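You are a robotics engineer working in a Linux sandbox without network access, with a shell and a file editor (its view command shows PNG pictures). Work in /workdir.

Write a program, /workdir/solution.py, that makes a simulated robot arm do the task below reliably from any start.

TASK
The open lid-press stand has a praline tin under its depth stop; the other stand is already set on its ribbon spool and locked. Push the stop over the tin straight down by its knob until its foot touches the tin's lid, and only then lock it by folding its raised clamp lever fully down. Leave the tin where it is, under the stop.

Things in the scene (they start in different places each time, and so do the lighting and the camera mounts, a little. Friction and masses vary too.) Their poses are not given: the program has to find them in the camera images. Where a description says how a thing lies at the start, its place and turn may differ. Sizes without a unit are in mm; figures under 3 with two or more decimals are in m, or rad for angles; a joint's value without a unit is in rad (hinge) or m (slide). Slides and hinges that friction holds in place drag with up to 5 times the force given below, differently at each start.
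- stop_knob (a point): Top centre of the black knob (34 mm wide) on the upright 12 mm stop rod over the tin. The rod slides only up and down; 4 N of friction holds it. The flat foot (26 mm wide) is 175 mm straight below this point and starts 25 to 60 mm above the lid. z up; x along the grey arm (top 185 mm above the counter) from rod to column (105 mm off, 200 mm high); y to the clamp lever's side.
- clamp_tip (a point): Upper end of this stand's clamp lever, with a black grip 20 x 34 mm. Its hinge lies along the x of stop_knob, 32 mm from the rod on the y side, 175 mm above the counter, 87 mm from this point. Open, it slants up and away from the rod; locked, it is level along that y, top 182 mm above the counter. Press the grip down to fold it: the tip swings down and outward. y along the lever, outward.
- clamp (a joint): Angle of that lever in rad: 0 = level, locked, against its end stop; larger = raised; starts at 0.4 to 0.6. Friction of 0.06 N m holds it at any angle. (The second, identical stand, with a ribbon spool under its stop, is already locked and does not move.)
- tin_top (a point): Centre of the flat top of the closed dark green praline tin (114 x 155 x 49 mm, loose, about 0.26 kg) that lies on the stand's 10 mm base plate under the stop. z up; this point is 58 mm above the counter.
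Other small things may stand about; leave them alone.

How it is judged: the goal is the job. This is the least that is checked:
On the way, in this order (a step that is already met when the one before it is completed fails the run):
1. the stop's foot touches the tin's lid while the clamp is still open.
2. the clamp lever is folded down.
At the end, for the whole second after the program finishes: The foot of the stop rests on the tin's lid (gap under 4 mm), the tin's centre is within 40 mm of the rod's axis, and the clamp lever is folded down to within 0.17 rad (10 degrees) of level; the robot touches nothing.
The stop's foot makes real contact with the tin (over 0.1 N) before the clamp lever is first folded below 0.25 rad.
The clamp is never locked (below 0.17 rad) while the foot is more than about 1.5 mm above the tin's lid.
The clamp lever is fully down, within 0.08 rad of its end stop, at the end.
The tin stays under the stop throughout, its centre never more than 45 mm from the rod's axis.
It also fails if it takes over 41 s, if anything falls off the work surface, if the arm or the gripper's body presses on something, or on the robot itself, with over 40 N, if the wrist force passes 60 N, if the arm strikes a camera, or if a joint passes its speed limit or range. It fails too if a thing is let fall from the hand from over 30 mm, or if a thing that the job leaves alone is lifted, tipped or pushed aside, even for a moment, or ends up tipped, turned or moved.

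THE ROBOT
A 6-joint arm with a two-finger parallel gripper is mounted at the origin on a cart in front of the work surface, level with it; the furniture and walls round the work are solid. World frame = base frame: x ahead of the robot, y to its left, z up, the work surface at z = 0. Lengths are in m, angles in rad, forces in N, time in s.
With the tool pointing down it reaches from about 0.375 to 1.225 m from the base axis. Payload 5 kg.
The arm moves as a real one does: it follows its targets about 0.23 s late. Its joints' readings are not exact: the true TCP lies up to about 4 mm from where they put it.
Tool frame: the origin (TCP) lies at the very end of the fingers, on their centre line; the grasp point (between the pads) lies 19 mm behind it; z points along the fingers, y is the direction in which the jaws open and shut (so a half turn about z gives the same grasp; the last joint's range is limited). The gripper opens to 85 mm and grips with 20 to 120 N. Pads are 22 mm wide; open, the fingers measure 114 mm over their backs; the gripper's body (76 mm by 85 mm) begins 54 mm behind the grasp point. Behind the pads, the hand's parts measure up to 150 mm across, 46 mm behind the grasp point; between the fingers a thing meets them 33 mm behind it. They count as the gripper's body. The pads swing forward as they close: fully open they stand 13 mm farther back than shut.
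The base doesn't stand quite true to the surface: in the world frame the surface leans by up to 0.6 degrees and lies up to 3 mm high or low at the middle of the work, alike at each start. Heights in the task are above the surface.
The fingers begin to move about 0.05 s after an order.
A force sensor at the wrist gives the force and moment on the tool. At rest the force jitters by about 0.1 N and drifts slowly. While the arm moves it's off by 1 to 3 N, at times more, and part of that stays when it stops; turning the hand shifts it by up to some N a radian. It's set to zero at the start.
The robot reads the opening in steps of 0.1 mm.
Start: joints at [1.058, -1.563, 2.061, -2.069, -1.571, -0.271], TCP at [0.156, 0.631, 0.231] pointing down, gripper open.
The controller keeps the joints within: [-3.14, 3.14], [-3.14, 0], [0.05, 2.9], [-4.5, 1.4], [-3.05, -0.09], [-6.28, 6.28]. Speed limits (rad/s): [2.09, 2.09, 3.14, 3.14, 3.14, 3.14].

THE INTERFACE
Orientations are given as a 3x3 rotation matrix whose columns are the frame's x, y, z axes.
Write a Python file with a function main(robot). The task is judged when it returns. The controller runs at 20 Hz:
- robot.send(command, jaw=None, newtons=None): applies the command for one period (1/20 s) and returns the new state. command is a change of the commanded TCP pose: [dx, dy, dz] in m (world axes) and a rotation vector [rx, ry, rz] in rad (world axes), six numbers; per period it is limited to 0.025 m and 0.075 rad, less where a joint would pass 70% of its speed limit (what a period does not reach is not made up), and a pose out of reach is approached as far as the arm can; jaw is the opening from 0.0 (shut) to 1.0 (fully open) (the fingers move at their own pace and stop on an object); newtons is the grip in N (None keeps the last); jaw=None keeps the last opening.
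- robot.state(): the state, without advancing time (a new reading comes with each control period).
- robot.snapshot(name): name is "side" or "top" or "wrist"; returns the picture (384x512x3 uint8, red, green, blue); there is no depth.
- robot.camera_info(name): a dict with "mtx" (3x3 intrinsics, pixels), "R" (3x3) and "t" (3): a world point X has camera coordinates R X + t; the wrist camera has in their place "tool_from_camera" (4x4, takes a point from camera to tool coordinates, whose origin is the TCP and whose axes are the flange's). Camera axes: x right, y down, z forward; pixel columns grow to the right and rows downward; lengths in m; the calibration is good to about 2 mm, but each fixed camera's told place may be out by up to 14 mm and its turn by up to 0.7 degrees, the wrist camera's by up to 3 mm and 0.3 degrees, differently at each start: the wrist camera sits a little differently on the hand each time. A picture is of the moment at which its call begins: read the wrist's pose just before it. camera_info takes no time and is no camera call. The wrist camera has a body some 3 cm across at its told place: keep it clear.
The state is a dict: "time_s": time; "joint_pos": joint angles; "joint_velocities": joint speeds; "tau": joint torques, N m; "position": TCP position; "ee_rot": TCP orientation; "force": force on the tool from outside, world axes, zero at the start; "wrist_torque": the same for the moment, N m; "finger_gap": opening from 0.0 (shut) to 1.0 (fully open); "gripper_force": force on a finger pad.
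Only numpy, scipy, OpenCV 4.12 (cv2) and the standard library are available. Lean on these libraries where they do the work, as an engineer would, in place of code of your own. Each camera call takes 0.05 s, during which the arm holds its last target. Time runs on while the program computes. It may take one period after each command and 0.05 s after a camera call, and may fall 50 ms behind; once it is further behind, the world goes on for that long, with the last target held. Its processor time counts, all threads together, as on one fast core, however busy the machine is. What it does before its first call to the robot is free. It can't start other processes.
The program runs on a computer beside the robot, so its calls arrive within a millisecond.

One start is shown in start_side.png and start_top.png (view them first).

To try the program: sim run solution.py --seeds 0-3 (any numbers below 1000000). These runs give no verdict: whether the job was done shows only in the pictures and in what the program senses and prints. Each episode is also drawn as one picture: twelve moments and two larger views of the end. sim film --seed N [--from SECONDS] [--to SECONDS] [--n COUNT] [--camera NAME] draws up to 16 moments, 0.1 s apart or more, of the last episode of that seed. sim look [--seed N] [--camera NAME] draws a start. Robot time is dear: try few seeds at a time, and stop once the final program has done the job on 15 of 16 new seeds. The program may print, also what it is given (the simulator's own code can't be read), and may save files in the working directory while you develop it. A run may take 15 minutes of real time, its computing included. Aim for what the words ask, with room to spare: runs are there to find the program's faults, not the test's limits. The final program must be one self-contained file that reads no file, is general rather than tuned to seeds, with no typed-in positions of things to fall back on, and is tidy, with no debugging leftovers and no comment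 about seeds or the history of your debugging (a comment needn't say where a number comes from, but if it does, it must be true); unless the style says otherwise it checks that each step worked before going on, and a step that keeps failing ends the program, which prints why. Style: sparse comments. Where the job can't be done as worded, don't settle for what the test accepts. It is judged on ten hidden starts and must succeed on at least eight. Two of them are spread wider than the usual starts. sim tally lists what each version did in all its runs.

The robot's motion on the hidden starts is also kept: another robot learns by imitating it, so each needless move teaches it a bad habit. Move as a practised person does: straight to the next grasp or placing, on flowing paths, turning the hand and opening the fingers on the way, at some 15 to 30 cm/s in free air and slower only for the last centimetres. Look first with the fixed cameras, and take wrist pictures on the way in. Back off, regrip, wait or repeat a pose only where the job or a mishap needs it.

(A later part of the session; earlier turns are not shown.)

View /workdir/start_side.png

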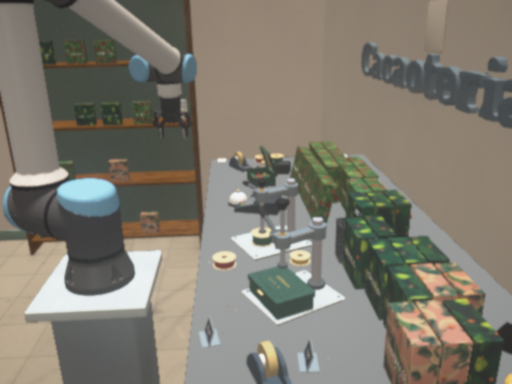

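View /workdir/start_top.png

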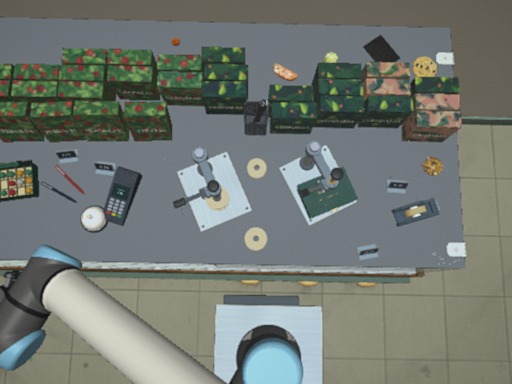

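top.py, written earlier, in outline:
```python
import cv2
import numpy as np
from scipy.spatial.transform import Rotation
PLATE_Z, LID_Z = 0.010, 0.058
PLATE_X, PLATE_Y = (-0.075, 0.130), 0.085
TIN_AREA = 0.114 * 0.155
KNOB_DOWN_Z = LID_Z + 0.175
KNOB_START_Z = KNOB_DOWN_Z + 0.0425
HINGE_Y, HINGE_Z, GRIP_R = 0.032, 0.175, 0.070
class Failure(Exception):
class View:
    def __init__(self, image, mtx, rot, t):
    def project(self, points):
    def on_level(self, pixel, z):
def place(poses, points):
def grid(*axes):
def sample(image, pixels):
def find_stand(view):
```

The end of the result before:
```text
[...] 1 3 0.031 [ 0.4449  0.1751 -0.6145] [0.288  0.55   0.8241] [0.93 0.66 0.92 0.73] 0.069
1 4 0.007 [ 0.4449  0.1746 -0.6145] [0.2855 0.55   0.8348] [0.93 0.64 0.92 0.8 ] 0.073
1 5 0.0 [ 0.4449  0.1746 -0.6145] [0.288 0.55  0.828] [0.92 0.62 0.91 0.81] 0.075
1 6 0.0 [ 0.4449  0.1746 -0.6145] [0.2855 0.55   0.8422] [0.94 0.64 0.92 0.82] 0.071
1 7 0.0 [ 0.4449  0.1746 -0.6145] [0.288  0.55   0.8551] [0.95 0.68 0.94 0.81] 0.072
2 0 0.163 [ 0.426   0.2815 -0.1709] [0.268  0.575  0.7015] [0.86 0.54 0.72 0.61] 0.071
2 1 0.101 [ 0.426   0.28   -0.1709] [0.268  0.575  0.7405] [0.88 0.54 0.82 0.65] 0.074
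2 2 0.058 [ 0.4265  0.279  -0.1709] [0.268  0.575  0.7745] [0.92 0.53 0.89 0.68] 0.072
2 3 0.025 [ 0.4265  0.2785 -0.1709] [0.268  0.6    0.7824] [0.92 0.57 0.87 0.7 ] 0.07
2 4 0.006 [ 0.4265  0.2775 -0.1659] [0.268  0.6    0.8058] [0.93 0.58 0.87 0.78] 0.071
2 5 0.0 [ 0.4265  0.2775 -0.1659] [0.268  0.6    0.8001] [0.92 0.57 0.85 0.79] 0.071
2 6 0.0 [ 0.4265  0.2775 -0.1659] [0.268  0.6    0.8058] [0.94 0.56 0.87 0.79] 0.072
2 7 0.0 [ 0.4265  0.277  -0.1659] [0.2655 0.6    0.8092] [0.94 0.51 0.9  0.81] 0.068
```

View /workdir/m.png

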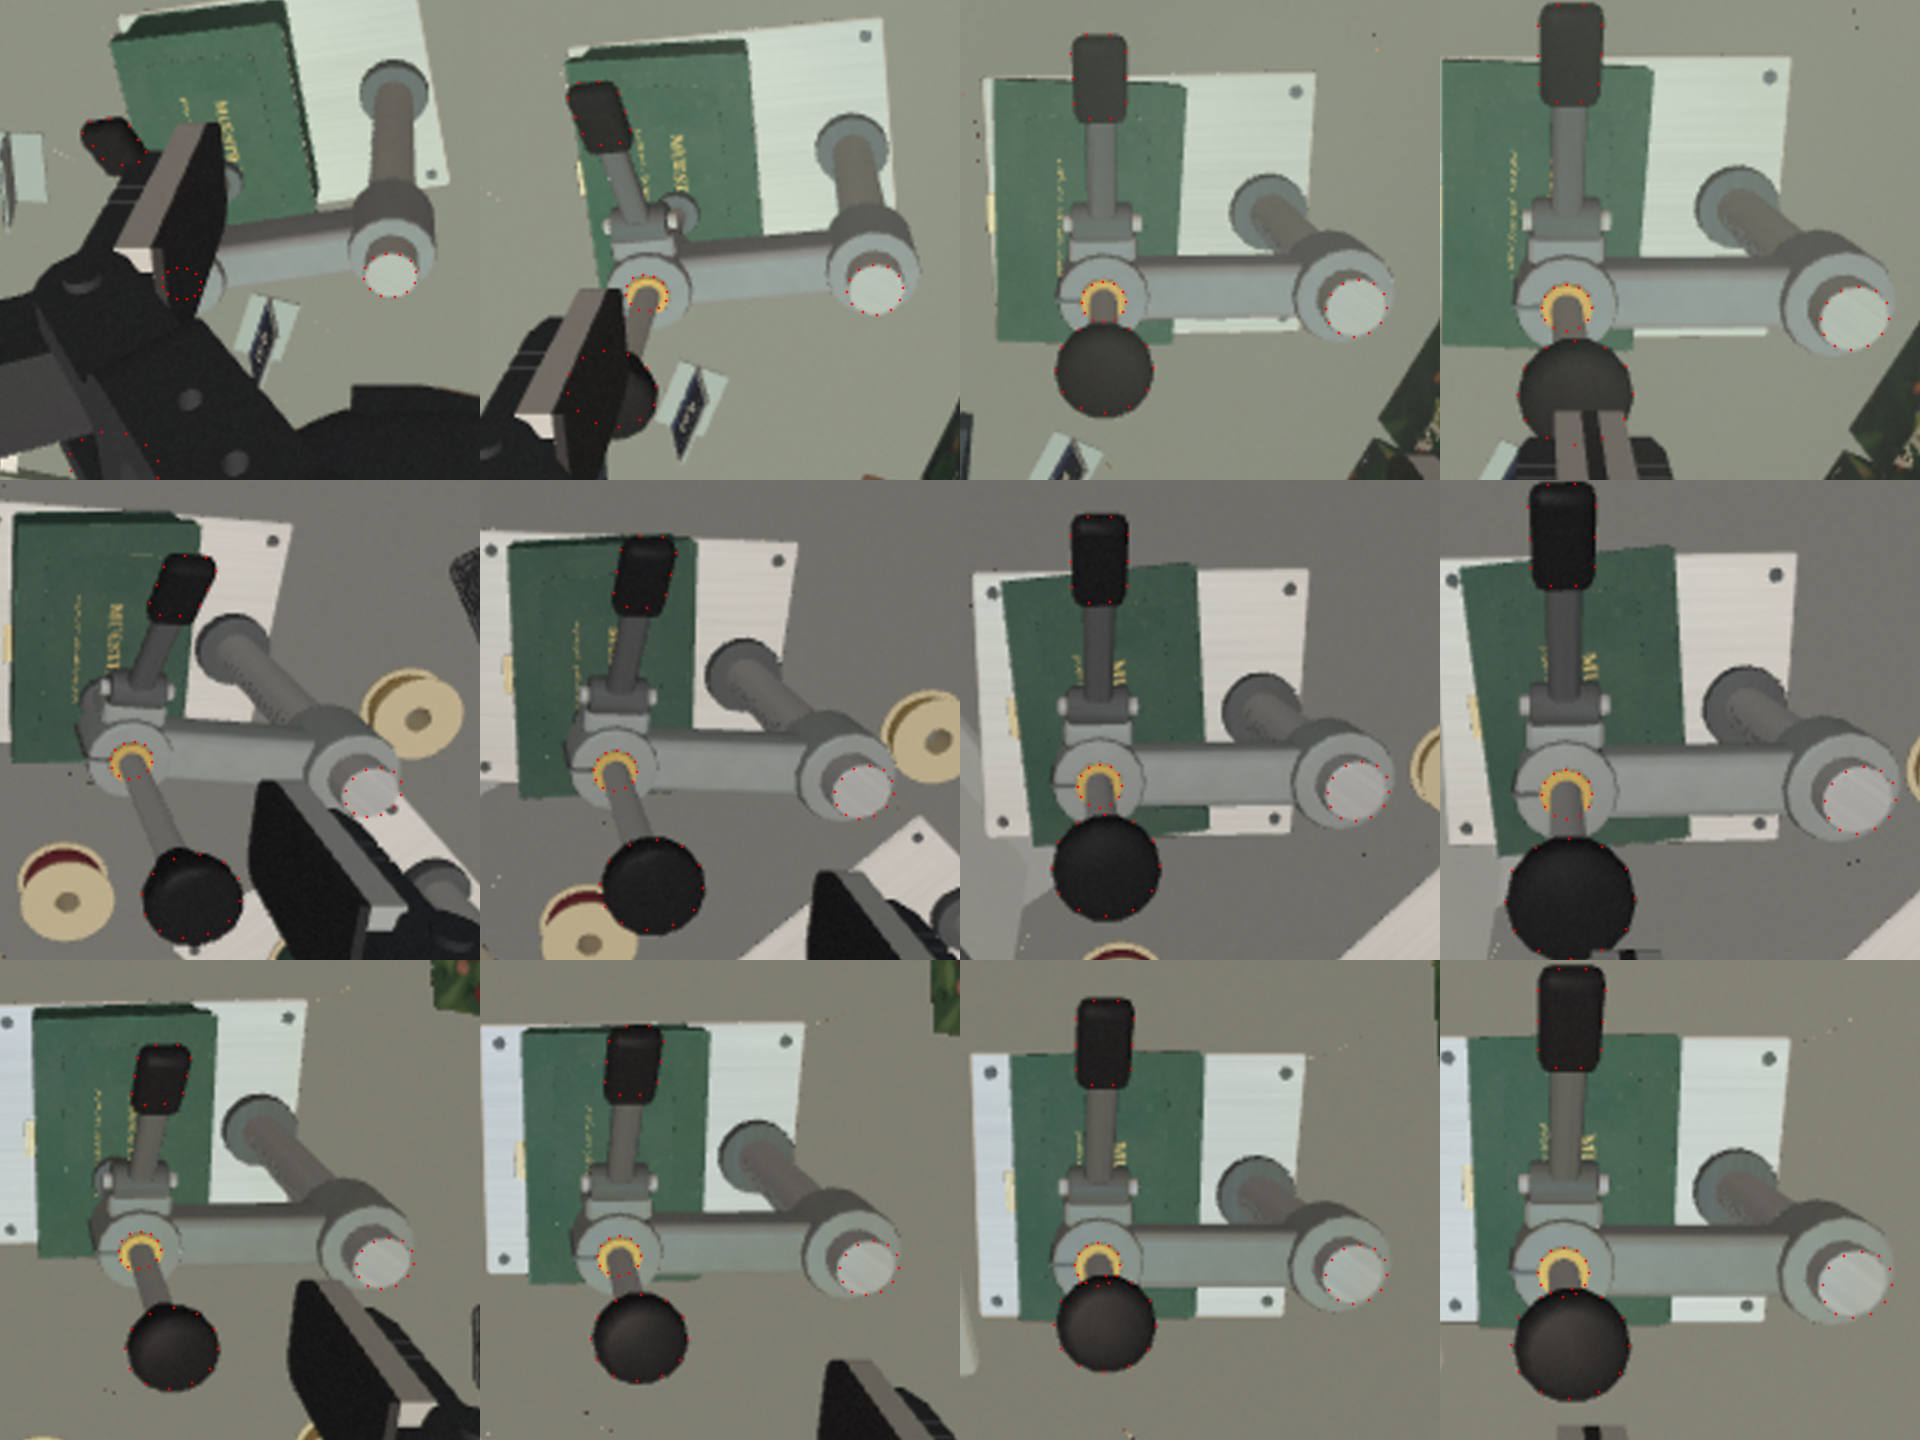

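```bash
cd /workdir; cat > solution.py <<'E'
"""Push the open stand's depth stop down onto the tin, then fold its clamp lever.

A stand's pose is (x, y, yaw): origin under the rod, x towards the column, y along the lever.
"""
from collections import namedtuple

import cv2
import numpy as np
from scipy.spatial.transform import Rotation

PLATE_FRONT, PLATE_REAR, PLATE_SIDE, PLATE_Z = -0.075, 0.130, 0.085, 0.010
TIN_AREA, LID_Z = 0.114 * 0.155, 0.058
KNOB_RADIUS, KNOB_DOWN_Z = 0.017, LID_Z + 0.175
BUSH_RADIUS, BUSH_Z = 0.0095, 0.186
COLUMN_X, COLUMN_RADIUS, COLUMN_Z = 0.105, 0.0125, 0.200
HINGE_Y, HINGE_Z, GRIP_ARM, GRIP_DOWN_Z = 0.032, 0.175, 0.070, 0.182

DT = 0.05
TRAVEL_SPEED, PRESS_SPEED, CREEP_SPEED = 0.28, 0.06, 0.010
ACCELERATION, TURN_RATE = 0.9, 0.7
HOVER_Z = 0.345
SEAT_FORCE, MAX_FORCE = 7.0, 33.0

Stand = namedtuple("Stand", "pose knob_z lever")


class Failure(Exception):
    pass


class View:
    """A picture with the pose of the camera that took it."""

    def __init__(self, robot, name):
        state, info = robot.state(), robot.camera_info(name)
        self.image = robot.snapshot(name).astype(np.float32)
        self.mtx = np.asarray(info["mtx"])
        if name == "wrist":
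            mount = np.asarray(info["tool_from_camera"])
            self.rot = (state["ee_rot"] @ mount[:3, :3]).T
            self.centre = state["position"] + state["ee_rot"] @ mount[:3, 3]
        else:
            self.rot = np.asarray(info["R"])
            self.centre = -self.rot.T @ info["t"]

    def sample(self, layer, points):
        """Values of an image layer at world points of shape (n, m, 3)."""
        p = (points - self.centre) @ (self.mtx @ self.rot).T
        return cv2.remap(layer, (p[..., :2] / p[..., 2:]).astype(np.float32), None, cv2.INTER_LINEAR)

    def on_level(self, pixels, z):
        rays = np.c_[pixels, np.ones(len(pixels))] @ np.linalg.inv(self.mtx).T @ self.rot
        return self.centre + rays * (z - self.centre[2]) / rays[:, 2:]


def grid(*axes):
    return np.stack(np.meshgrid(*axes, indexing="ij"), -1).reshape(-1, len(axes))


def place(poses, points):
    """World positions of stand-frame points, for one pose or many."""
    x, y, yaw = (np.asarray(poses)[..., i, None] for i in range(3))
    px, py, pz = np.reshape(points, (-1, 3)).T
    c, s = np.cos(yaw), np.sin(yaw)
    return np.stack(np.broadcast_arrays(x + c * px - s * py, y + s * px + c * py, pz), -1)


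def on_lever(angle, across, along, above):
    c, s = np.cos(angle), np.sin(angle)
    y, z = HINGE_Y + along * c - above * s, HINGE_Z + along * s + above * c
    return np.stack(np.broadcast_arrays(across, y, z), -1)


def circle(x, radius, z, first=0, last=330):
    a = np.radians(np.linspace(first, last, 12))
    return np.c_[x + radius * np.cos(a), radius * np.sin(a), np.full(len(a), z)]


def rod_arc(radius, z):
    """The lever-side part of a circle round the rod, which faces the wrist camera."""
    return circle(0, radius, z, -20, 200)


def grip_outline(angle, grow):
    across = np.array([-1, -1, -1, 1, 1, 1, -0.4, 0.4, -0.4, 0.4]) * (0.010 + grow)
    along = np.array([-0.6, 0, 0.6, -0.6, 0, 0.6, 1, 1, -1, -1]) * (0.017 + grow)
    return on_lever(angle, across, GRIP_ARM + along, 0.002)


def plate_border(grow):
    sides = grid([-0.065, 0.08, 0.10, 0.12], [-PLATE_SIDE - grow, PLATE_SIDE + grow], [PLATE_Z])
    ends = grid([PLATE_FRONT - grow, PLATE_REAR + grow], [-0.06, -0.04, 0.04, 0.06], [PLATE_Z])
    return np.vstack([sides, ends])


def find_stand(view):
    """Overhead picture: match plate, knob and grip round each tin-sized green patch."""
    rgb = cv2.GaussianBlur(view.image, (0, 0), 0.7)
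    counter = grid(np.linspace(0.35, 0.7, 30), np.linspace(-0.4, 0.4, 30), [0.0])
    rgb /= np.median(view.sample(rgb, counter[None])[0], axis=0)
    r, g, b = cv2.split(rgb)
    green = ((g - r) / (g + r + 0.1) > 0.09) & (g > 0.35)
    white = np.clip((np.minimum(np.minimum(r, g), b) - 1.1) / 0.25, 0, 1)
    black = np.clip((0.75 - np.maximum(np.maximum(r, g), b)) / 0.35, 0, 1) * ~green
    lids = cv2.morphologyEx(green.astype(np.uint8), cv2.MORPH_OPEN, np.ones((3, 3)))
    lids = cv2.morphologyEx(lids, cv2.MORPH_CLOSE, np.ones((7, 7)))

    plate = np.vstack([plate_border(-0.005), grid([0.085, 0.11], [-0.05, 0.05], [PLATE_Z])])
    knob = grid([-0.008, 0, 0.008], [-0.008, 0, 0.008], [KNOB_DOWN_Z + 0.04])
    grip = grip_outline(0.5, -0.006)
    parts = [(white, plate, 2), (1 - white, plate_border(0.005), 2), (black, knob, 1), (black, grip, 1)]

    def best(poses):
        score = sum(w * view.sample(layer, place(poses, points)).mean(1) for layer, points, w in parts) / 6
        return score.max(), poses[score.argmax()]

    found = []
    for contour in cv2.findContours(lids, cv2.RETR_EXTERNAL, cv2.CHAIN_APPROX_SIMPLE)[0]:
        outline = view.on_level(contour[:, 0], LID_Z)[:, :2]
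        centre, size, _ = cv2.minAreaRect(outline.astype(np.float32))
        if not 0.45 < np.prod(size) / TIN_AREA < 1.7:
            continue
        span = np.linspace(-0.04, 0.04, 11)
        score, pose = best([*centre, 0] + grid(span, span, np.radians(np.arange(-180, 180, 7.5))))
        for step in (0.003, 0.001):
            span = np.arange(-3, 4) * step
            score, pose = best(pose + grid(span, span, 10 * span))
        found.append((score, pose))
    score, pose = max(found, key=lambda f: f[0], default=(0, None))
    return pose if score > 0.73 else None


def fit_stand(view, pose, reach):
    """Wrist picture: match the edges of brass bush, column cap, knob and grip near a pose."""
    rgb = cv2.GaussianBlur(view.image + 10, (0, 0), 0.8)
    shade = np.log(cv2.cvtColor(rgb, cv2.COLOR_RGB2GRAY))
    brass = np.log(rgb[..., 0] / rgb[..., 2])

    def contrast(layer, poses, high, low, scale):
        rise = view.sample(layer, place(poses, high)) - view.sample(layer, place(poses, low))
        return np.tanh(rise / scale).reshape(len(poses), *np.shape(high)[:-1]).mean(-1)

    levels = ((0.003, round(reach / 0.003), 0.003, 3), (0.0015, 2, 0.002, 2), (0.0005, 2, 0.001, 1))
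    for step, count, margin, stride in levels:
        span = np.arange(-count, count + 1) * step
        poses = pose + grid(span, span, np.array([-10, 0, 10]) * step)
        heights = KNOB_DOWN_Z + np.linspace(0.015, 0.070, 23)[::stride]
        angles = np.linspace(0.35, 0.65, 13)[::stride]
        bush = contrast(brass, poses, rod_arc(0.008, BUSH_Z), rod_arc(BUSH_RADIUS + 1.5 * margin, BUSH_Z), 0.3)
        cap = contrast(shade, poses, *(circle(COLUMN_X, COLUMN_RADIUS + m, COLUMN_Z) for m in (-margin, margin)), 0.2)
        knob = contrast(shade, poses, *([rod_arc(KNOB_RADIUS + m, z - 0.006) for z in heights]
                                        for m in (margin, -margin)), 0.5)
        grip = contrast(shade, poses, *([grip_outline(a, m) for a in angles] for m in (margin, -margin)), 0.5)
        score = (1.5 * bush + cap + knob.max(1) + grip.max(1)) / 4.5
        i = score.argmax()
        pose = poses[i]
    if score[i] < 0.55 or knob[i].max() < 0.35:
        return None
    return Stand(pose, heights[knob[i].argmax()], angles[grip[i].argmax()])


def limited(vector, most):
    return vector * min(1.0, most / max(np.linalg.norm(vector), 1e-9))


class Arm:
    """Streams a smoothly moving target pose to the robot."""

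    def __init__(self, robot):
        self.robot = robot
        self.state = robot.state()
        self.target = np.array(self.state["position"])
        self.attitude = self.wanted_attitude = Rotation.from_matrix(self.state["ee_rot"])
        self.velocity, self.spin = np.zeros(3), np.zeros(3)
        self.jaw = None

    @property
    def position(self):
        return self.state["position"]

    def face(self, yaw):
        """Point down, with the camera on the lever's side and the jaws across the lever."""
        c, s = np.cos(yaw), np.sin(yaw)
        self.wanted_attitude = Rotation.from_matrix([[-s, c, 0], [c, s, 0], [0, 0, -1]])

    def send(self, shift):
        error = (self.wanted_attitude * self.attitude.inv()).as_rotvec()
        self.spin += limited(limited(3 * error, TURN_RATE) - self.spin, 2.0 * DT)
        self.attitude = Rotation.from_rotvec(self.spin * DT) * self.attitude
        self.target = self.target + shift
        self.state = self.robot.send([*shift, *self.spin * DT], jaw=self.jaw)

    def drive(self, velocity):
        self.velocity += limited(velocity - self.velocity, ACCELERATION * DT)
        self.send(self.velocity * DT)

    def steer(self, goal, end_speed=0.0):
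        """One period towards a goal; returns how far the target still is from it."""
        offset = goal - self.target
        distance = np.linalg.norm(offset)
        speed = min(TRAVEL_SPEED, np.sqrt(end_speed ** 2 + ACCELERATION * distance))
        self.drive(limited(offset * 0.5 / DT, speed))
        return np.linalg.norm(goal - self.target)

    def pass_by(self, goal, radius, end_speed=0.0):
        while self.steer(goal, end_speed) > radius:
            pass

    def halt(self):
        """Take back the lead that the target has over the arm."""
        self.velocity[:] = 0
        self.send(np.array([0, 0, np.clip(self.position[2] - self.target[2], 0, 0.02)]))


def survey(robot):
    for _ in range(3):
        pose = find_stand(View(robot, "top"))
        if pose is not None:
            return pose
    raise Failure("the overhead camera shows no stand with the tin under it")


def approach(arm, pose):
    """Fly to just above the knob, with a far and a near wrist picture on the way."""
    stand = None
    for look_within, reach in ((0.13, 0.042), (0.03, 0.012)):
        arm.face(pose[2])
        fit, due, misses = None, 0, 0
        for tick in range(200):
            over = stand and np.linalg.norm(arm.target[:2] - pose[:2]) < 0.06
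            arm.steer(np.array([*pose[:2], stand.knob_z + 0.03 if over else HOVER_Z]), PRESS_SPEED)
            if tick >= due and np.linalg.norm(arm.position[:2] - pose[:2]) < look_within:
                fit = fit_stand(View(arm.robot, "wrist"), pose, reach)
                due, misses = tick + 3, misses + 1
                if fit or misses == 8:
                    break
        if not fit:
            raise Failure("the wrist camera cannot make out the knob and lever")
        stand, pose = fit, fit.pose
        arm.jaw = 0.0
    arm.face(pose[2])
    return stand


def press(arm, top, bottom, slack):
    """Push along the line from top to bottom until the load rises clear of the sliding friction.

    The end stop is expected within slack of bottom. Returns its height, or None if it was not met.
    """
    slope = (top - bottom)[:2] / (top - bottom)[2]
    zero = arm.state["force"][2]
    loads = [0.0]
    while arm.target[2] > bottom[2] - slack - 0.012:
        height = arm.target[2] - bottom[2]
        speed = np.clip(5 * (height - slack), CREEP_SPEED, PRESS_SPEED)
        on_line = bottom[:2] + slope * min(height, (top - bottom)[2])
        arm.drive(np.array([*(8 * (on_line - arm.target[:2])), -speed]))
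        load = arm.state["force"][2] - zero
        near = abs(arm.position[2] - bottom[2]) < slack
        seated = near and load > np.median(loads[-12:]) + SEAT_FORCE
        if seated or load > MAX_FORCE:
            reached = arm.position[2]
            arm.halt()
            return reached if near else None
        loads.append(load)
    arm.halt()
    return None


def lower_stop(arm, stand):
    """Returns the counter's height as felt through the seated stop."""
    top, bottom = place(stand.pose, [[0, 0, stand.knob_z], [0, 0, KNOB_DOWN_Z]])
    for _ in range(40):
        if arm.state["finger_gap"] < 0.2:
            break
        arm.steer(top + [0, 0, 0.03])
    else:
        raise Failure("the fingers did not shut")
    reached = press(arm, top, bottom, 0.010)
    if reached is None:
        raise Failure("the stop did not seat on the tin, so the clamp is left open")
    return reached - KNOB_DOWN_Z


def fold_lever(arm, stand, level):
    lift = np.array([0, 0, level])
    tip = on_lever(stand.lever, 0, 0.087, 0.007)
    top, bottom, clear, beside = lift + place(stand.pose, [
        tip - [0, 0.008, 0], [0, 0.106, GRIP_DOWN_Z], [0, 0, KNOB_DOWN_Z + 0.018], [0, 0.07, KNOB_DOWN_Z + 0.018]])
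    arm.pass_by(clear, 0.008, 0.1)
    arm.pass_by(beside, 0.02, 0.15)
    arm.pass_by(top + [0, 0, 0.015], 0.006, PRESS_SPEED)
    if press(arm, top, bottom, 0.004) is None:
        raise Failure("the lever did not reach its end stop")


def withdraw(arm):
    goal = arm.target + [0, 0, 0.07]
    for _ in range(40):
        arm.steer(goal)
        if abs(arm.position[2] - goal[2]) < 0.004:
            break


def main(robot):
    arm = Arm(robot)
    try:
        stand = approach(arm, survey(robot))
        level = lower_stop(arm, stand)
        fold_lever(arm, stand, level)
        print("done: the stop is on the tin and the clamp is locked")
    except Failure as why:
        print("stopped:", why)
    withdraw(arm)
E
cat > tail.py <<'E'

import pickle,time
_main=main
class Spy:
    def __init__(s,r): s.r=r;s.log=[];s.shots=[];s.tg=np.array(r.state()['position'])
    def send(s,c,**k):
        st=s.r.send(c,**k);s.tg=s.tg+np.array(c[:3]);s.log.append((s.tg,st));return st
    def snapshot(s,n):
        st=s.r.state();im=s.r.snapshot(n);s.shots.append((n,st,im,s.r.camera_info(n)));return im
    def __getattr__(s,n):return getattr(s.r,n)
def main(robot):
    global fit_stand,press,find_stand
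    np.set_printoptions(precision=4,suppress=True,linewidth=200)
    sp=Spy(robot);f0,p0,t0=fit_stand,press,find_stand;ev=[]
    def find_stand(v):
        r=t0(v);print('top',r);ev.append(r);return r
    def fit_stand(*a):
        r=f0(*a);print('fit t=%.2f'%robot.state()['time_s'],r and (r.pose,round(float(r.knob_z),4),round(float(r.lever),3)));return r
    def press(arm,top,bottom,*a):
        n=len(sp.log);r=p0(arm,top,bottom,*a);F=np.array([s['force'] for _,s in sp.log[n:]])
        print('press t=%.2f'%robot.state()['time_s'],'dz mm',r and round((r-bottom[2])*1e3,1),'Fz med/max',np.median(F[:,2]).round(1),F[:,2].max().round(1),'lat',np.hypot(F[:,0],F[:,1]).max().round(1),'xyerr',((arm.position-bottom)[:2]*1e3).round(1));return r
    _main(sp)
    sp.snapshot('side');sp.snapshot('wrist')
    pickle.dump(dict(log=sp.log,shots=sp.shots),open('/workdir/d/r_%.3f_%.3f.pkl'%tuple(ev[-1][:2]),'wb'))
E
cat solution.py tail.py > dbg.py; sim run dbg.py --seeds 0-1; ls d
```

```text
seed 0: ran (10.87 s, 0.12 s of it while the program computed)
  peaks (forces smoothed over 0.04 s; joint_speed as a share of its limit): {'wrist_N': 31.01, 'joint_speed': 0.28}
  printed:
    top [ 0.4554  0.1736 -0.6345]
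    fit t=2.12 (array([ 0.4454,  0.1771, -0.6095]), 0.2905, 0.575)
    fit t=2.52 (array([ 0.4449,  0.1756, -0.6195]), 0.288, 0.55)
    press t=5.83 dz mm -3.0 Fz med/max 2.7 21.1 lat 13.2 xyerr [ 0.2 -0.1]
    press t=8.62 dz mm -0.8 Fz med/max 2.9 23.3 lat 18.3 xyerr [ 0.2 -0.2]
    done: the stop is on the tin and the clamp is locked
seed 1: ran (11.49 s, 0.14 s of it while the program computed)
  peaks (forces smoothed over 0.04 s; joint_speed as a share of its limit): {'wrist_N': 26.3, 'joint_speed': 0.38}
  printed:
    top [ 0.4597 -0.1833  0.4327]
    fit t=3.29 (array([ 0.4692, -0.2053,  0.4377]), 0.263, 0.425)
    fit t=3.84 (array([ 0.4692, -0.2063,  0.4477]), 0.263, 0.45)
    press t=6.49 dz mm -1.3 Fz med/max 2.7 22.7 lat 15.0 xyerr [ 0.1 -0.1]
    press t=9.24 dz mm -0.7 Fz med/max 2.2 23.1 lat 9.9 xyerr [ 0.5 -0.3]
    done: the stop is on the tin and the clamp is locked
seed 0 drawn, picture: /workdir/pics/film_17_0.png
seed 1 drawn, picture: /workdir/pics/film_17_1.png
2 run
a0.pkl
a1.pkl
a2.pkl
r_0.455_0.174.pkl
r_0.460_-0.183.pkl
s0.pkl
s1.pkl
s10.pkl
s11.pkl
s2.pkl
s3.pkl
s4.pkl
s5.pkl
s6.pkl
s7.pkl
s8.pkl
s9.pkl
```

```bash
cd /workdir; cat > pl.py <<'E'
import pickle,sys,numpy as np
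np.set_printoptions(precision=1,suppress=True,linewidth=200)
d=pickle.load(open(sys.argv[1],'rb'));pp=None
for tg,s in d['log']:
    v=0 if pp is None else np.linalg.norm(s['position']-pp['position'])/(s['time_s']-pp['time_s']);pp=s
    if s['time_s']>float(sys.argv[2]):print('%.2f'%s['time_s'],tg*1e3,s['position']*1e3,'v%.0f'%(v*1e3),s['force'],'%.2f'%s['finger_gap'])
E
python3 pl.py d/r_0.455_0.174.pkl 1.9
```

View /workdir/pics/film_17_1.png

```text
1.91 [406.4 248.4 326.4] [374.4 300.4 313.8] v279 [ 1.  -0.6  0.1] 1.00
1.96 [413.9 237.  329.3] [381.9 288.9 316.6] v279 [ 1.5 -1.2 -0.2] 1.00
2.01 [421.1 225.9 332. ] [389.3 277.5 319.4] v279 [ 1.2 -0.7  0.1] 1.00
2.17 [427.5 215.2 332.7] [410.3 244.9 327.5] v237 [ 0.1 -0.7  0.3] 1.00
2.23 [432.8 205.3 331.6] [414.3 238.2 329. ] v158 [-0.2 -0.2  0.5] 0.94
2.27 [436.9 196.8 329.2] [418.4 231.4 330. ] v161 [1.  0.8 0.7] 0.86
2.33 [439.8 190.1 326.3] [422.7 224.1 330.5] v170 [0.7 0.8 0.8] 0.78
2.38 [442.2 184.5 323.8] [426.8 216.6 330.2] v172 [-0.1 -0.5  0.4] 0.69
2.42 [443.8 180.8 322.2] [430.7 209.2 329.2] v168 [ 0.8 -0.2 -0.4] 0.60
2.48 [444.6 179.  321.3] [434.1 202.3 327.8] v156 [ 0.3 -0.3 -0.2] 0.52
2.58 [444.8 177.3 319.7] [439.2 191.4 325. ] v124 [ 0.6 -0.9  0.1] 0.33
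2.62 [444.8 176.4 318.8] [440.9 187.5 323.8] v88 [ 1.  -0.9 -0.1] 0.24
2.67 [444.9 176.  318.4] [442.1 184.5 322.6] v70 [ 0.9 -0.2 -0.4] 0.14
2.73 [444.9 175.8 315.8] [443.  182.1 321.5] v55 [ 0.9 -0.1 -1. ] 0.05
2.77 [444.9 175.7 312.8] [443.6 180.2 320.5] v44 [ 1.  -0.2 -0.6] 0.00
2.83 [444.9 175.7 309.8] [444.1 178.9 319.1] v40 [ 0.5 -0.1  0.3] 0.00
2.88 [444.9 175.7 306.8] [444.4 177.9 317.3] v41 [ 0.7 -0.6  0. ] 0.00
2.92 [444.9 175.6 303.8] [444.6 177.2 315.2] v45 [ 1.3 -0.3 -0. ] 0.00
2.98 [444.9 175.6 300.8] [444.7 176.7 312.8] v49 [ 0.7 -0.4  0.1] 0.00
3.02 [444.9 175.6 297.8] [444.8 176.4 310.3] v52 [ 0.5 -0.7  0.8] 0.00
3.08 [444.9 175.6 294.8] [444.9 176.1 307.5] v54 [0.8 0.3 0.3] 0.00
3.12 [444.9 175.6 291.8] [444.9 176.  304.7] v57 [ 0.7  0.  -0.3] 0.00
3.17 [444.9 175.6 288.8] [444.9 175.9 301.9] v57 [ 0.3 -0.3 -0.4] 0.00
3.23 [444.9 175.6 285.8] [445.  175.8 299. ] v58 [ 0.5 -0.8  0.3] 0.00
3.27 [444.9 175.6 282.8] [445.  175.7 296. ] v59 [ 0.7 -0.1  0.3] 0.00
3.33 [444.9 175.6 279.8] [445.  175.7 293.1] v59 [ 1.  -0.8 -0.2] 0.00
3.38 [444.9 175.6 276.8] [445.  175.7 290.1] v59 [ 0.1 -0.7 -0.3] 0.00
3.42 [444.9 175.6 273.8] [445.  175.6 287.1] v60 [ 0.2 -0.2  0.3] 0.00
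3.48 [444.9 175.6 270.8] [445.  175.6 284.2] v59 [-1.1 -0.2  3.3] 0.00
3.52 [444.9 175.6 267.8] [445.  175.6 281.3] v58 [-1.6 -0.4  2.9] 0.00
3.58 [444.9 175.6 264.8] [445.  175.6 278.3] v60 [-2.2 -1.   3.3] 0.00
3.62 [444.9 175.6 261.8] [445.  175.6 275.3] v60 [-2.7 -1.1  2.7] 0.00
3.67 [444.9 175.6 258.8] [445.  175.6 272.3] v60 [-3.1 -1.1  3.4] 0.00
3.73 [444.9 175.6 255.8] [445.  175.6 269.3] v60 [-3.5 -1.3  3.4] 0.00
3.77 [444.9 175.6 252.8] [445.  175.6 266.2] v60 [-2.9 -1.7  3.7] 0.00
3.83 [444.9 175.6 250.3] [445.  175.6 263.2] v60 [-2.5 -1.6  3.6] 0.00
3.88 [444.9 175.6 248.5] [444.9 175.6 260.3] v59 [-2.4 -1.2  3.5] 0.00
3.92 [444.9 175.6 247.1] [444.9 175.6 257.5] v56 [-3.2 -1.4  2.9] 0.00
3.98 [444.9 175.6 246.1] [444.9 175.6 254.9] v51 [-2.8 -1.9  3. ] 0.00
4.03 [444.9 175.6 245.3] [444.9 175.5 252.7] v45 [-2.9 -1.3  3. ] 0.00
4.08 [444.9 175.6 244.7] [444.9 175.5 250.8] v37 [-2.1 -1.7  3.3] 0.00
4.12 [444.9 175.6 244.2] [444.9 175.6 249.2] v32 [-2.1 -2.1  2.7] 0.00
4.17 [444.9 175.6 243.7] [444.9 175.6 247.9] v26 [-2.1 -1.8  2.8] 0.00
4.22 [444.9 175.6 243.2] [444.9 175.6 246.8] v22 [-1.8 -1.9  2.9] 0.00
4.28 [444.9 175.6 242.7] [444.9 175.6 245.9] v18 [-1.7 -1.6  3. ] 0.00
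4.33 [444.9 175.6 242.2] [444.9 175.6 245.1] v16 [-2.3 -1.6  2.4] 0.00
4.38 [444.9 175.6 241.7] [444.9 175.6 244.4] v14 [-2.3 -1.4  2.6] 0.00
4.42 [444.9 175.6 241.2] [444.9 175.6 243.8] v13 [-2.4 -1.6  2.6] 0.00
4.47 [444.9 175.6 240.7] [444.9 175.6 243.2] v12 [-1.7 -1.1  2.3] 0.00
4.53 [444.9 175.6 240.2] [444.9 175.6 242.7] v11 [-2.  -1.3  2.7] 0.00
4.58 [444.9 175.6 239.7] [444.9 175.6 242.1] v11 [-2.1 -1.6  2.5] 0.00
4.62 [444.9 175.6 239.2] [444.9 175.6 241.6] v10 [-2.1 -1.9  2.7] 0.00
4.67 [444.9 175.6 238.7] [444.9 175.6 241.1] v10 [-2.2 -1.8  2.5] 0.00
4.72 [444.9 175.6 238.2] [444.9 175.6 240.6] v10 [-2.  -1.6  2.7] 0.00
4.78 [444.9 175.6 237.7] [444.9 175.6 240. ] v10 [-2.3 -1.9  2.7] 0.00
4.83 [444.9 175.6 237.2] [444.9 175.6 239.5] v10 [-2.2 -1.6  2.4] 0.00
4.88 [444.9 175.6 236.7] [444.9 175.6 239. ] v10 [-2.2 -2.   2.6] 0.00
4.92 [444.9 175.6 236.2] [444.9 175.6 238.5] v10 [-2.1 -1.6  2.7] 0.00
4.97 [444.9 175.6 235.7] [444.9 175.6 238. ] v10 [-2.1 -1.8  2.4] 0.00
5.03 [444.9 175.6 235.2] [444.9 175.5 237.5] v10 [-2.2 -1.6  2.5] 0.00
5.08 [444.9 175.6 234.7] [444.9 175.6 237. ] v10 [-2.  -1.9  2.4] 0.00
5.12 [444.9 175.6 234.2] [444.9 175.6 236.5] v10 [-2.8 -1.8  2.5] 0.00
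5.17 [444.9 175.6 233.7] [444.9 175.6 236. ] v10 [-2.4 -2.2  2.6] 0.00
5.22 [444.9 175.6 233.2] [444.9 175.6 235.5] v10 [-1.9 -1.9  2.7] 0.00
5.28 [444.9 175.6 232.7] [444.9 175.6 235. ] v10 [-2.2 -2.   2.7] 0.00
5.33 [444.9 175.6 232.2] [444.9 175.6 234.5] v10 [-2.  -1.7  2.4] 0.00
5.38 [444.9 175.6 231.7] [444.9 175.6 234. ] v10 [-2.1 -1.4  2.7] 0.00
5.42 [444.9 175.6 231.2] [444.9 175.6 233.5] v10 [-2.2 -1.7  2.6] 0.00
5.47 [444.9 175.6 230.7] [444.9 175.5 233. ] v10 [-2.  -1.6  2.7] 0.00
5.53 [444.9 175.6 230.2] [444.9 175.6 232.5] v10 [-1.9 -1.8  2.9] 0.00
5.58 [444.9 175.6 229.7] [444.9 175.6 232. ] v10 [-2.  -1.5  2.6] 0.00
5.62 [444.9 175.6 229.2] [444.9 175.6 231.5] v10 [-2.2 -1.3  2.8] 0.00
5.67 [444.9 175.6 228.7] [444.9 175.6 231. ] v10 [-1.7 -1.6  2.9] 0.00
5.72 [444.9 175.6 228.2] [444.9 175.6 230.5] v10 [-1.8 -1.9  3. ] 0.00
5.78 [444.9 175.6 227.7] [444.9 175.6 230. ] v10 [-3.6 -2.  10.5] 0.00
5.83 [444.9 175.6 230. ] [445.1 175.5 229.9] v4 [-12.8  -2.9  21.1] -0.00
5.88 [444.9 175.6 232.3] [445.1 175.5 229.9] v1 [-14.5  -3.1  21.2] -0.00
5.92 [444.9 175.6 236.8] [445.  175.5 230. ] v4 [-6.6 -1.9  7.9] 0.00
5.97 [444.9 175.6 242.4] [444.9 175.6 230.6] v11 [ 0.7 -0.2 -0.4] 0.00
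6.03 [446.1 177.4 247.3] [444.8 175.6 232.2] v33 [ 0.5  0.1 -0.2] 0.00
6.08 [448.6 180.8 251.4] [444.9 175.8 234.9] v53 [ 0.3  0.  -0.2] 0.00
6.12 [452.2 185.9 254.5] [445.4 176.4 238.2] v68 [ 0.1 -0.4 -0.2] 0.00
6.17 [457.  192.5 256.4] [446.5 177.8 241.8] v80 [-0.4 -1.   0.9] 0.00
6.22 [462.7 200.5 256.8] [448.3 180.1 245.3] v91 [-0.7 -1.8  0.3] 0.00
6.28 [469.1 209.5 255.3] [450.9 183.6 248.5] v108 [-0.9 -1.   0.5] 0.00
6.33 [475.3 218.2 252.6] [454.4 188.3 250.9] v127 [-0.8 -1.5  1.7] 0.00
6.38 [481.1 226.3 249.3] [458.6 194.  252.4] v146 [ 0.5 -0.8  0.2] 0.00
6.42 [486.2 233.4 246.3] [463.4 200.5 252.8] v162 [-0.7 -0.6 -0.3] 0.00
6.47 [490.6 239.7 243.8] [468.5 207.5 252.2] v173 [-0.2 -0.1  0.7] 0.00
6.53 [494.3 244.9 241.6] [473.6 214.6 250.9] v176 [-0.2 -1.2  0. ] 0.00
6.58 [497.1 248.7 240. ] [478.5 221.5 249.2] v173 [-0.2 -0.4  0.1] 0.00
6.62 [498.6 250.9 237.4] [483.1 227.9 247.3] v163 [0.3 0.2 0.3] 0.00
6.67 [499.1 251.6 234.4] [487.1 233.7 245.2] v146 [1.1 0.1 0.6] 0.00
6.72 [499.4 252.  231.4] [490.5 238.5 243. ] v126 [1.5 0.2 0.7] 0.00
6.78 [499.5 252.2 228.4] [493.1 242.4 240.6] v104 [ 0.7  0.  -0.1] 0.00
6.83 [499.6 252.3 225.4] [495.  245.2 238. ] v87 [1.5 0.1 0.2] 0.00
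6.88 [499.7 252.4 222.4] [496.4 247.4 235.3] v75 [ 1.  -0.   0.8] 0.00
6.92 [499.8 252.6 219.4] [497.5 248.9 232.5] v68 [0.1 0.4 0.6] 0.00
6.97 [500.  252.9 216.4] [498.2 250.1 229.6] v63 [0.7 0.  0.4] 0.00
7.03 [500.3 253.4 213.4] [498.7 250.9 226.7] v62 [ 0.7 -0.4 -0. ] 0.00
7.08 [500.7 253.9 210.4] [499.2 251.5 223.7] v61 [ 0.5 -0.1  0.5] 0.00
7.12 [501.1 254.4 207.4] [499.6 252.1 220.8] v60 [0.7 1.6 5.4] -0.00
7.17 [501.6 255.  204.4] [500.2 252.8 218.1] v56 [0.7 1.9 5.1] -0.00
7.22 [502.  255.6 201.4] [500.7 253.3 215.3] v59 [1.4 1.6 4.9] -0.00
7.28 [502.4 256.3 198.4] [501.1 253.9 212.3] v61 [1.5 1.3 4.4] -0.00
7.33 [502.9 256.9 195.4] [501.5 254.4 209.4] v61 [2.2 1.8 4.9] -0.00
7.38 [503.3 257.5 192.4] [502.  255.  206.4] v62 [2.4 1.9 4.7] -0.00
7.42 [503.8 258.1 190.1] [502.4 255.6 203.4] v62 [1.4 2.3 4.7] -0.00
7.47 [504.2 258.7 188.3] [502.8 256.2 200.4] v60 [2.  2.4 4.5] -0.00
7.53 [504.5 259.2 187. ] [503.2 256.8 197.7] v56 [2.4 2.5 4.3] -0.00
7.58 [504.8 259.6 186. ] [503.6 257.4 195.2] v53 [2.7 2.5 3.7] -0.00
7.62 [505.1 260.  185.3] [504.  258.  192.9] v47 [2.  2.  3.3] -0.00
7.67 [505.2 260.2 184.7] [504.3 258.4 191. ] v40 [1.4 0.8 3.5] -0.00
7.72 [505.4 260.4 184.2] [504.6 258.9 189.4] v34 [ 0.8 -0.4  2.9] -0.00
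7.78 [505.5 260.6 183.7] [504.8 259.2 188. ] v29 [ 0.5 -2.   2.8] -0.00
7.83 [505.6 260.7 183.2] [505.  259.5 186.9] v24 [-0.1 -3.5  2.3] 0.00
7.88 [505.7 260.8 182.7] [505.1 259.7 185.9] v20 [-0.2 -2.9  2.7] -0.00
7.92 [505.8 261.  182.2] [505.3 260.  185.1] v17 [-0.7 -2.7  3. ] -0.00
7.97 [505.9 261.1 181.7] [505.4 260.2 184.4] v15 [-1.1 -3.2  2.5] -0.00
8.03 [505.9 261.2 181.2] [505.5 260.4 183.8] v13 [-0.9 -3.1  2.5] -0.00
8.07 [506.  261.3 180.7] [505.6 260.6 183.2] v12 [-0.8 -2.5  2.7] -0.00
8.12 [506.1 261.4 180.2] [505.7 260.7 182.6] v12 [-1.2 -2.7  2.8] -0.00
8.18 [506.2 261.5 179.7] [505.8 260.9 182.1] v11 [-1.1 -2.5  2.8] -0.00
8.22 [506.2 261.6 179.2] [505.9 261.  181.6] v11 [-1.2 -2.8  3.1] -0.00
8.28 [506.3 261.7 178.7] [506.  261.1 181.1] v11 [-1.  -2.7  2.8] -0.00
8.32 [506.4 261.8 178.2] [506.1 261.2 180.5] v11 [-1.2 -3.4  3.1] -0.00
8.38 [506.5 261.9 177.7] [506.2 261.3 180. ] v11 [-1.2 -3.   2.6] -0.00
8.43 [506.5 262.  177.2] [506.2 261.5 179.5] v10 [-1.3 -2.8  3. ] -0.00
8.47 [506.6 262.1 176.7] [506.3 261.6 179. ] v10 [-1.5 -2.9  3.3] -0.00
8.53 [506.7 262.2 176.2] [506.4 261.6 178.6] v10 [-4.3 -4.9  8.6] -0.00
8.57 [506.8 262.3 175.7] [506.5 261.7 178.2] v7 [-9.5 -8.5 16.4] -0.00
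8.62 [506.8 262.3 178.2] [506.7 261.7 177.9] v6 [-14.2 -11.6  23.3] -0.00
8.68 [506.8 262.3 180.5] [506.7 261.7 177.8] v2 [-16.7 -13.   25.5] 0.00
8.72 [506.8 262.3 185. ] [506.6 261.7 178. ] v4 [-12.5 -11.4  17. ] 0.00
8.78 [506.8 262.3 191.7] [506.6 261.9 178.8] v15 [ 1.4 -0.8 -0.2] 0.00
8.82 [506.8 262.3 200.7] [506.6 262.2 180.5] v35 [ 0.5  0.1 -1.6] 0.00
8.88 [506.8 262.3 211.1] [506.6 262.2 183.6] v63 [ 0.3 -0.3 -1.8] 0.00
8.93 [506.8 262.3 220.2] [506.6 262.3 188.4] v94 [-0.1 -0.4 -0.4] 0.00
8.97 [506.8 262.3 228.1] [506.7 262.3 194.5] v122 [ 0.4 -1.1  0.2] 0.00
9.03 [506.8 262.3 234.9] [506.9 262.3 201.5] v140 [ 0.5 -0.5  0.6] 0.00
9.07 [506.8 262.3 240.4] [507.1 262.4 208.9] v148 [ 0.4 -0.7  0.5] 0.00
9.12 [506.8 262.3 244.3] [507.2 262.4 216.2] v146 [ 0.8 -0.3  1. ] 0.00
9.18 [506.8 262.3 246.3] [507.2 262.4 223. ] v137 [ 0.5 -0.4  0.4] 0.00
9.22 [506.8 262.3 247.2] [507.3 262.4 229.1] v121 [ 0.1 -0.4 -0.2] 0.00
9.28 [506.8 262.3 247.7] [507.2 262.4 234.1] v100 [ 0.7 -0.1  1.1] 0.00
9.32 [506.8 262.3 248. ] [507.2 262.4 238. ] v79 [0.9 0.  0.5] 0.00
9.38 [506.8 262.3 248.1] [507.1 262.4 241. ] v60 [ 0.6 -0.1  0.5] 0.00
9.43 [506.8 262.3 248.2] [507.  262.4 243.2] v44 [ 0.5 -0.   0.9] 0.00
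9.47 [506.8 262.3 248.2] [507.  262.4 244.7] v31 [ 0.7 -0.4  0.4] 0.00
```

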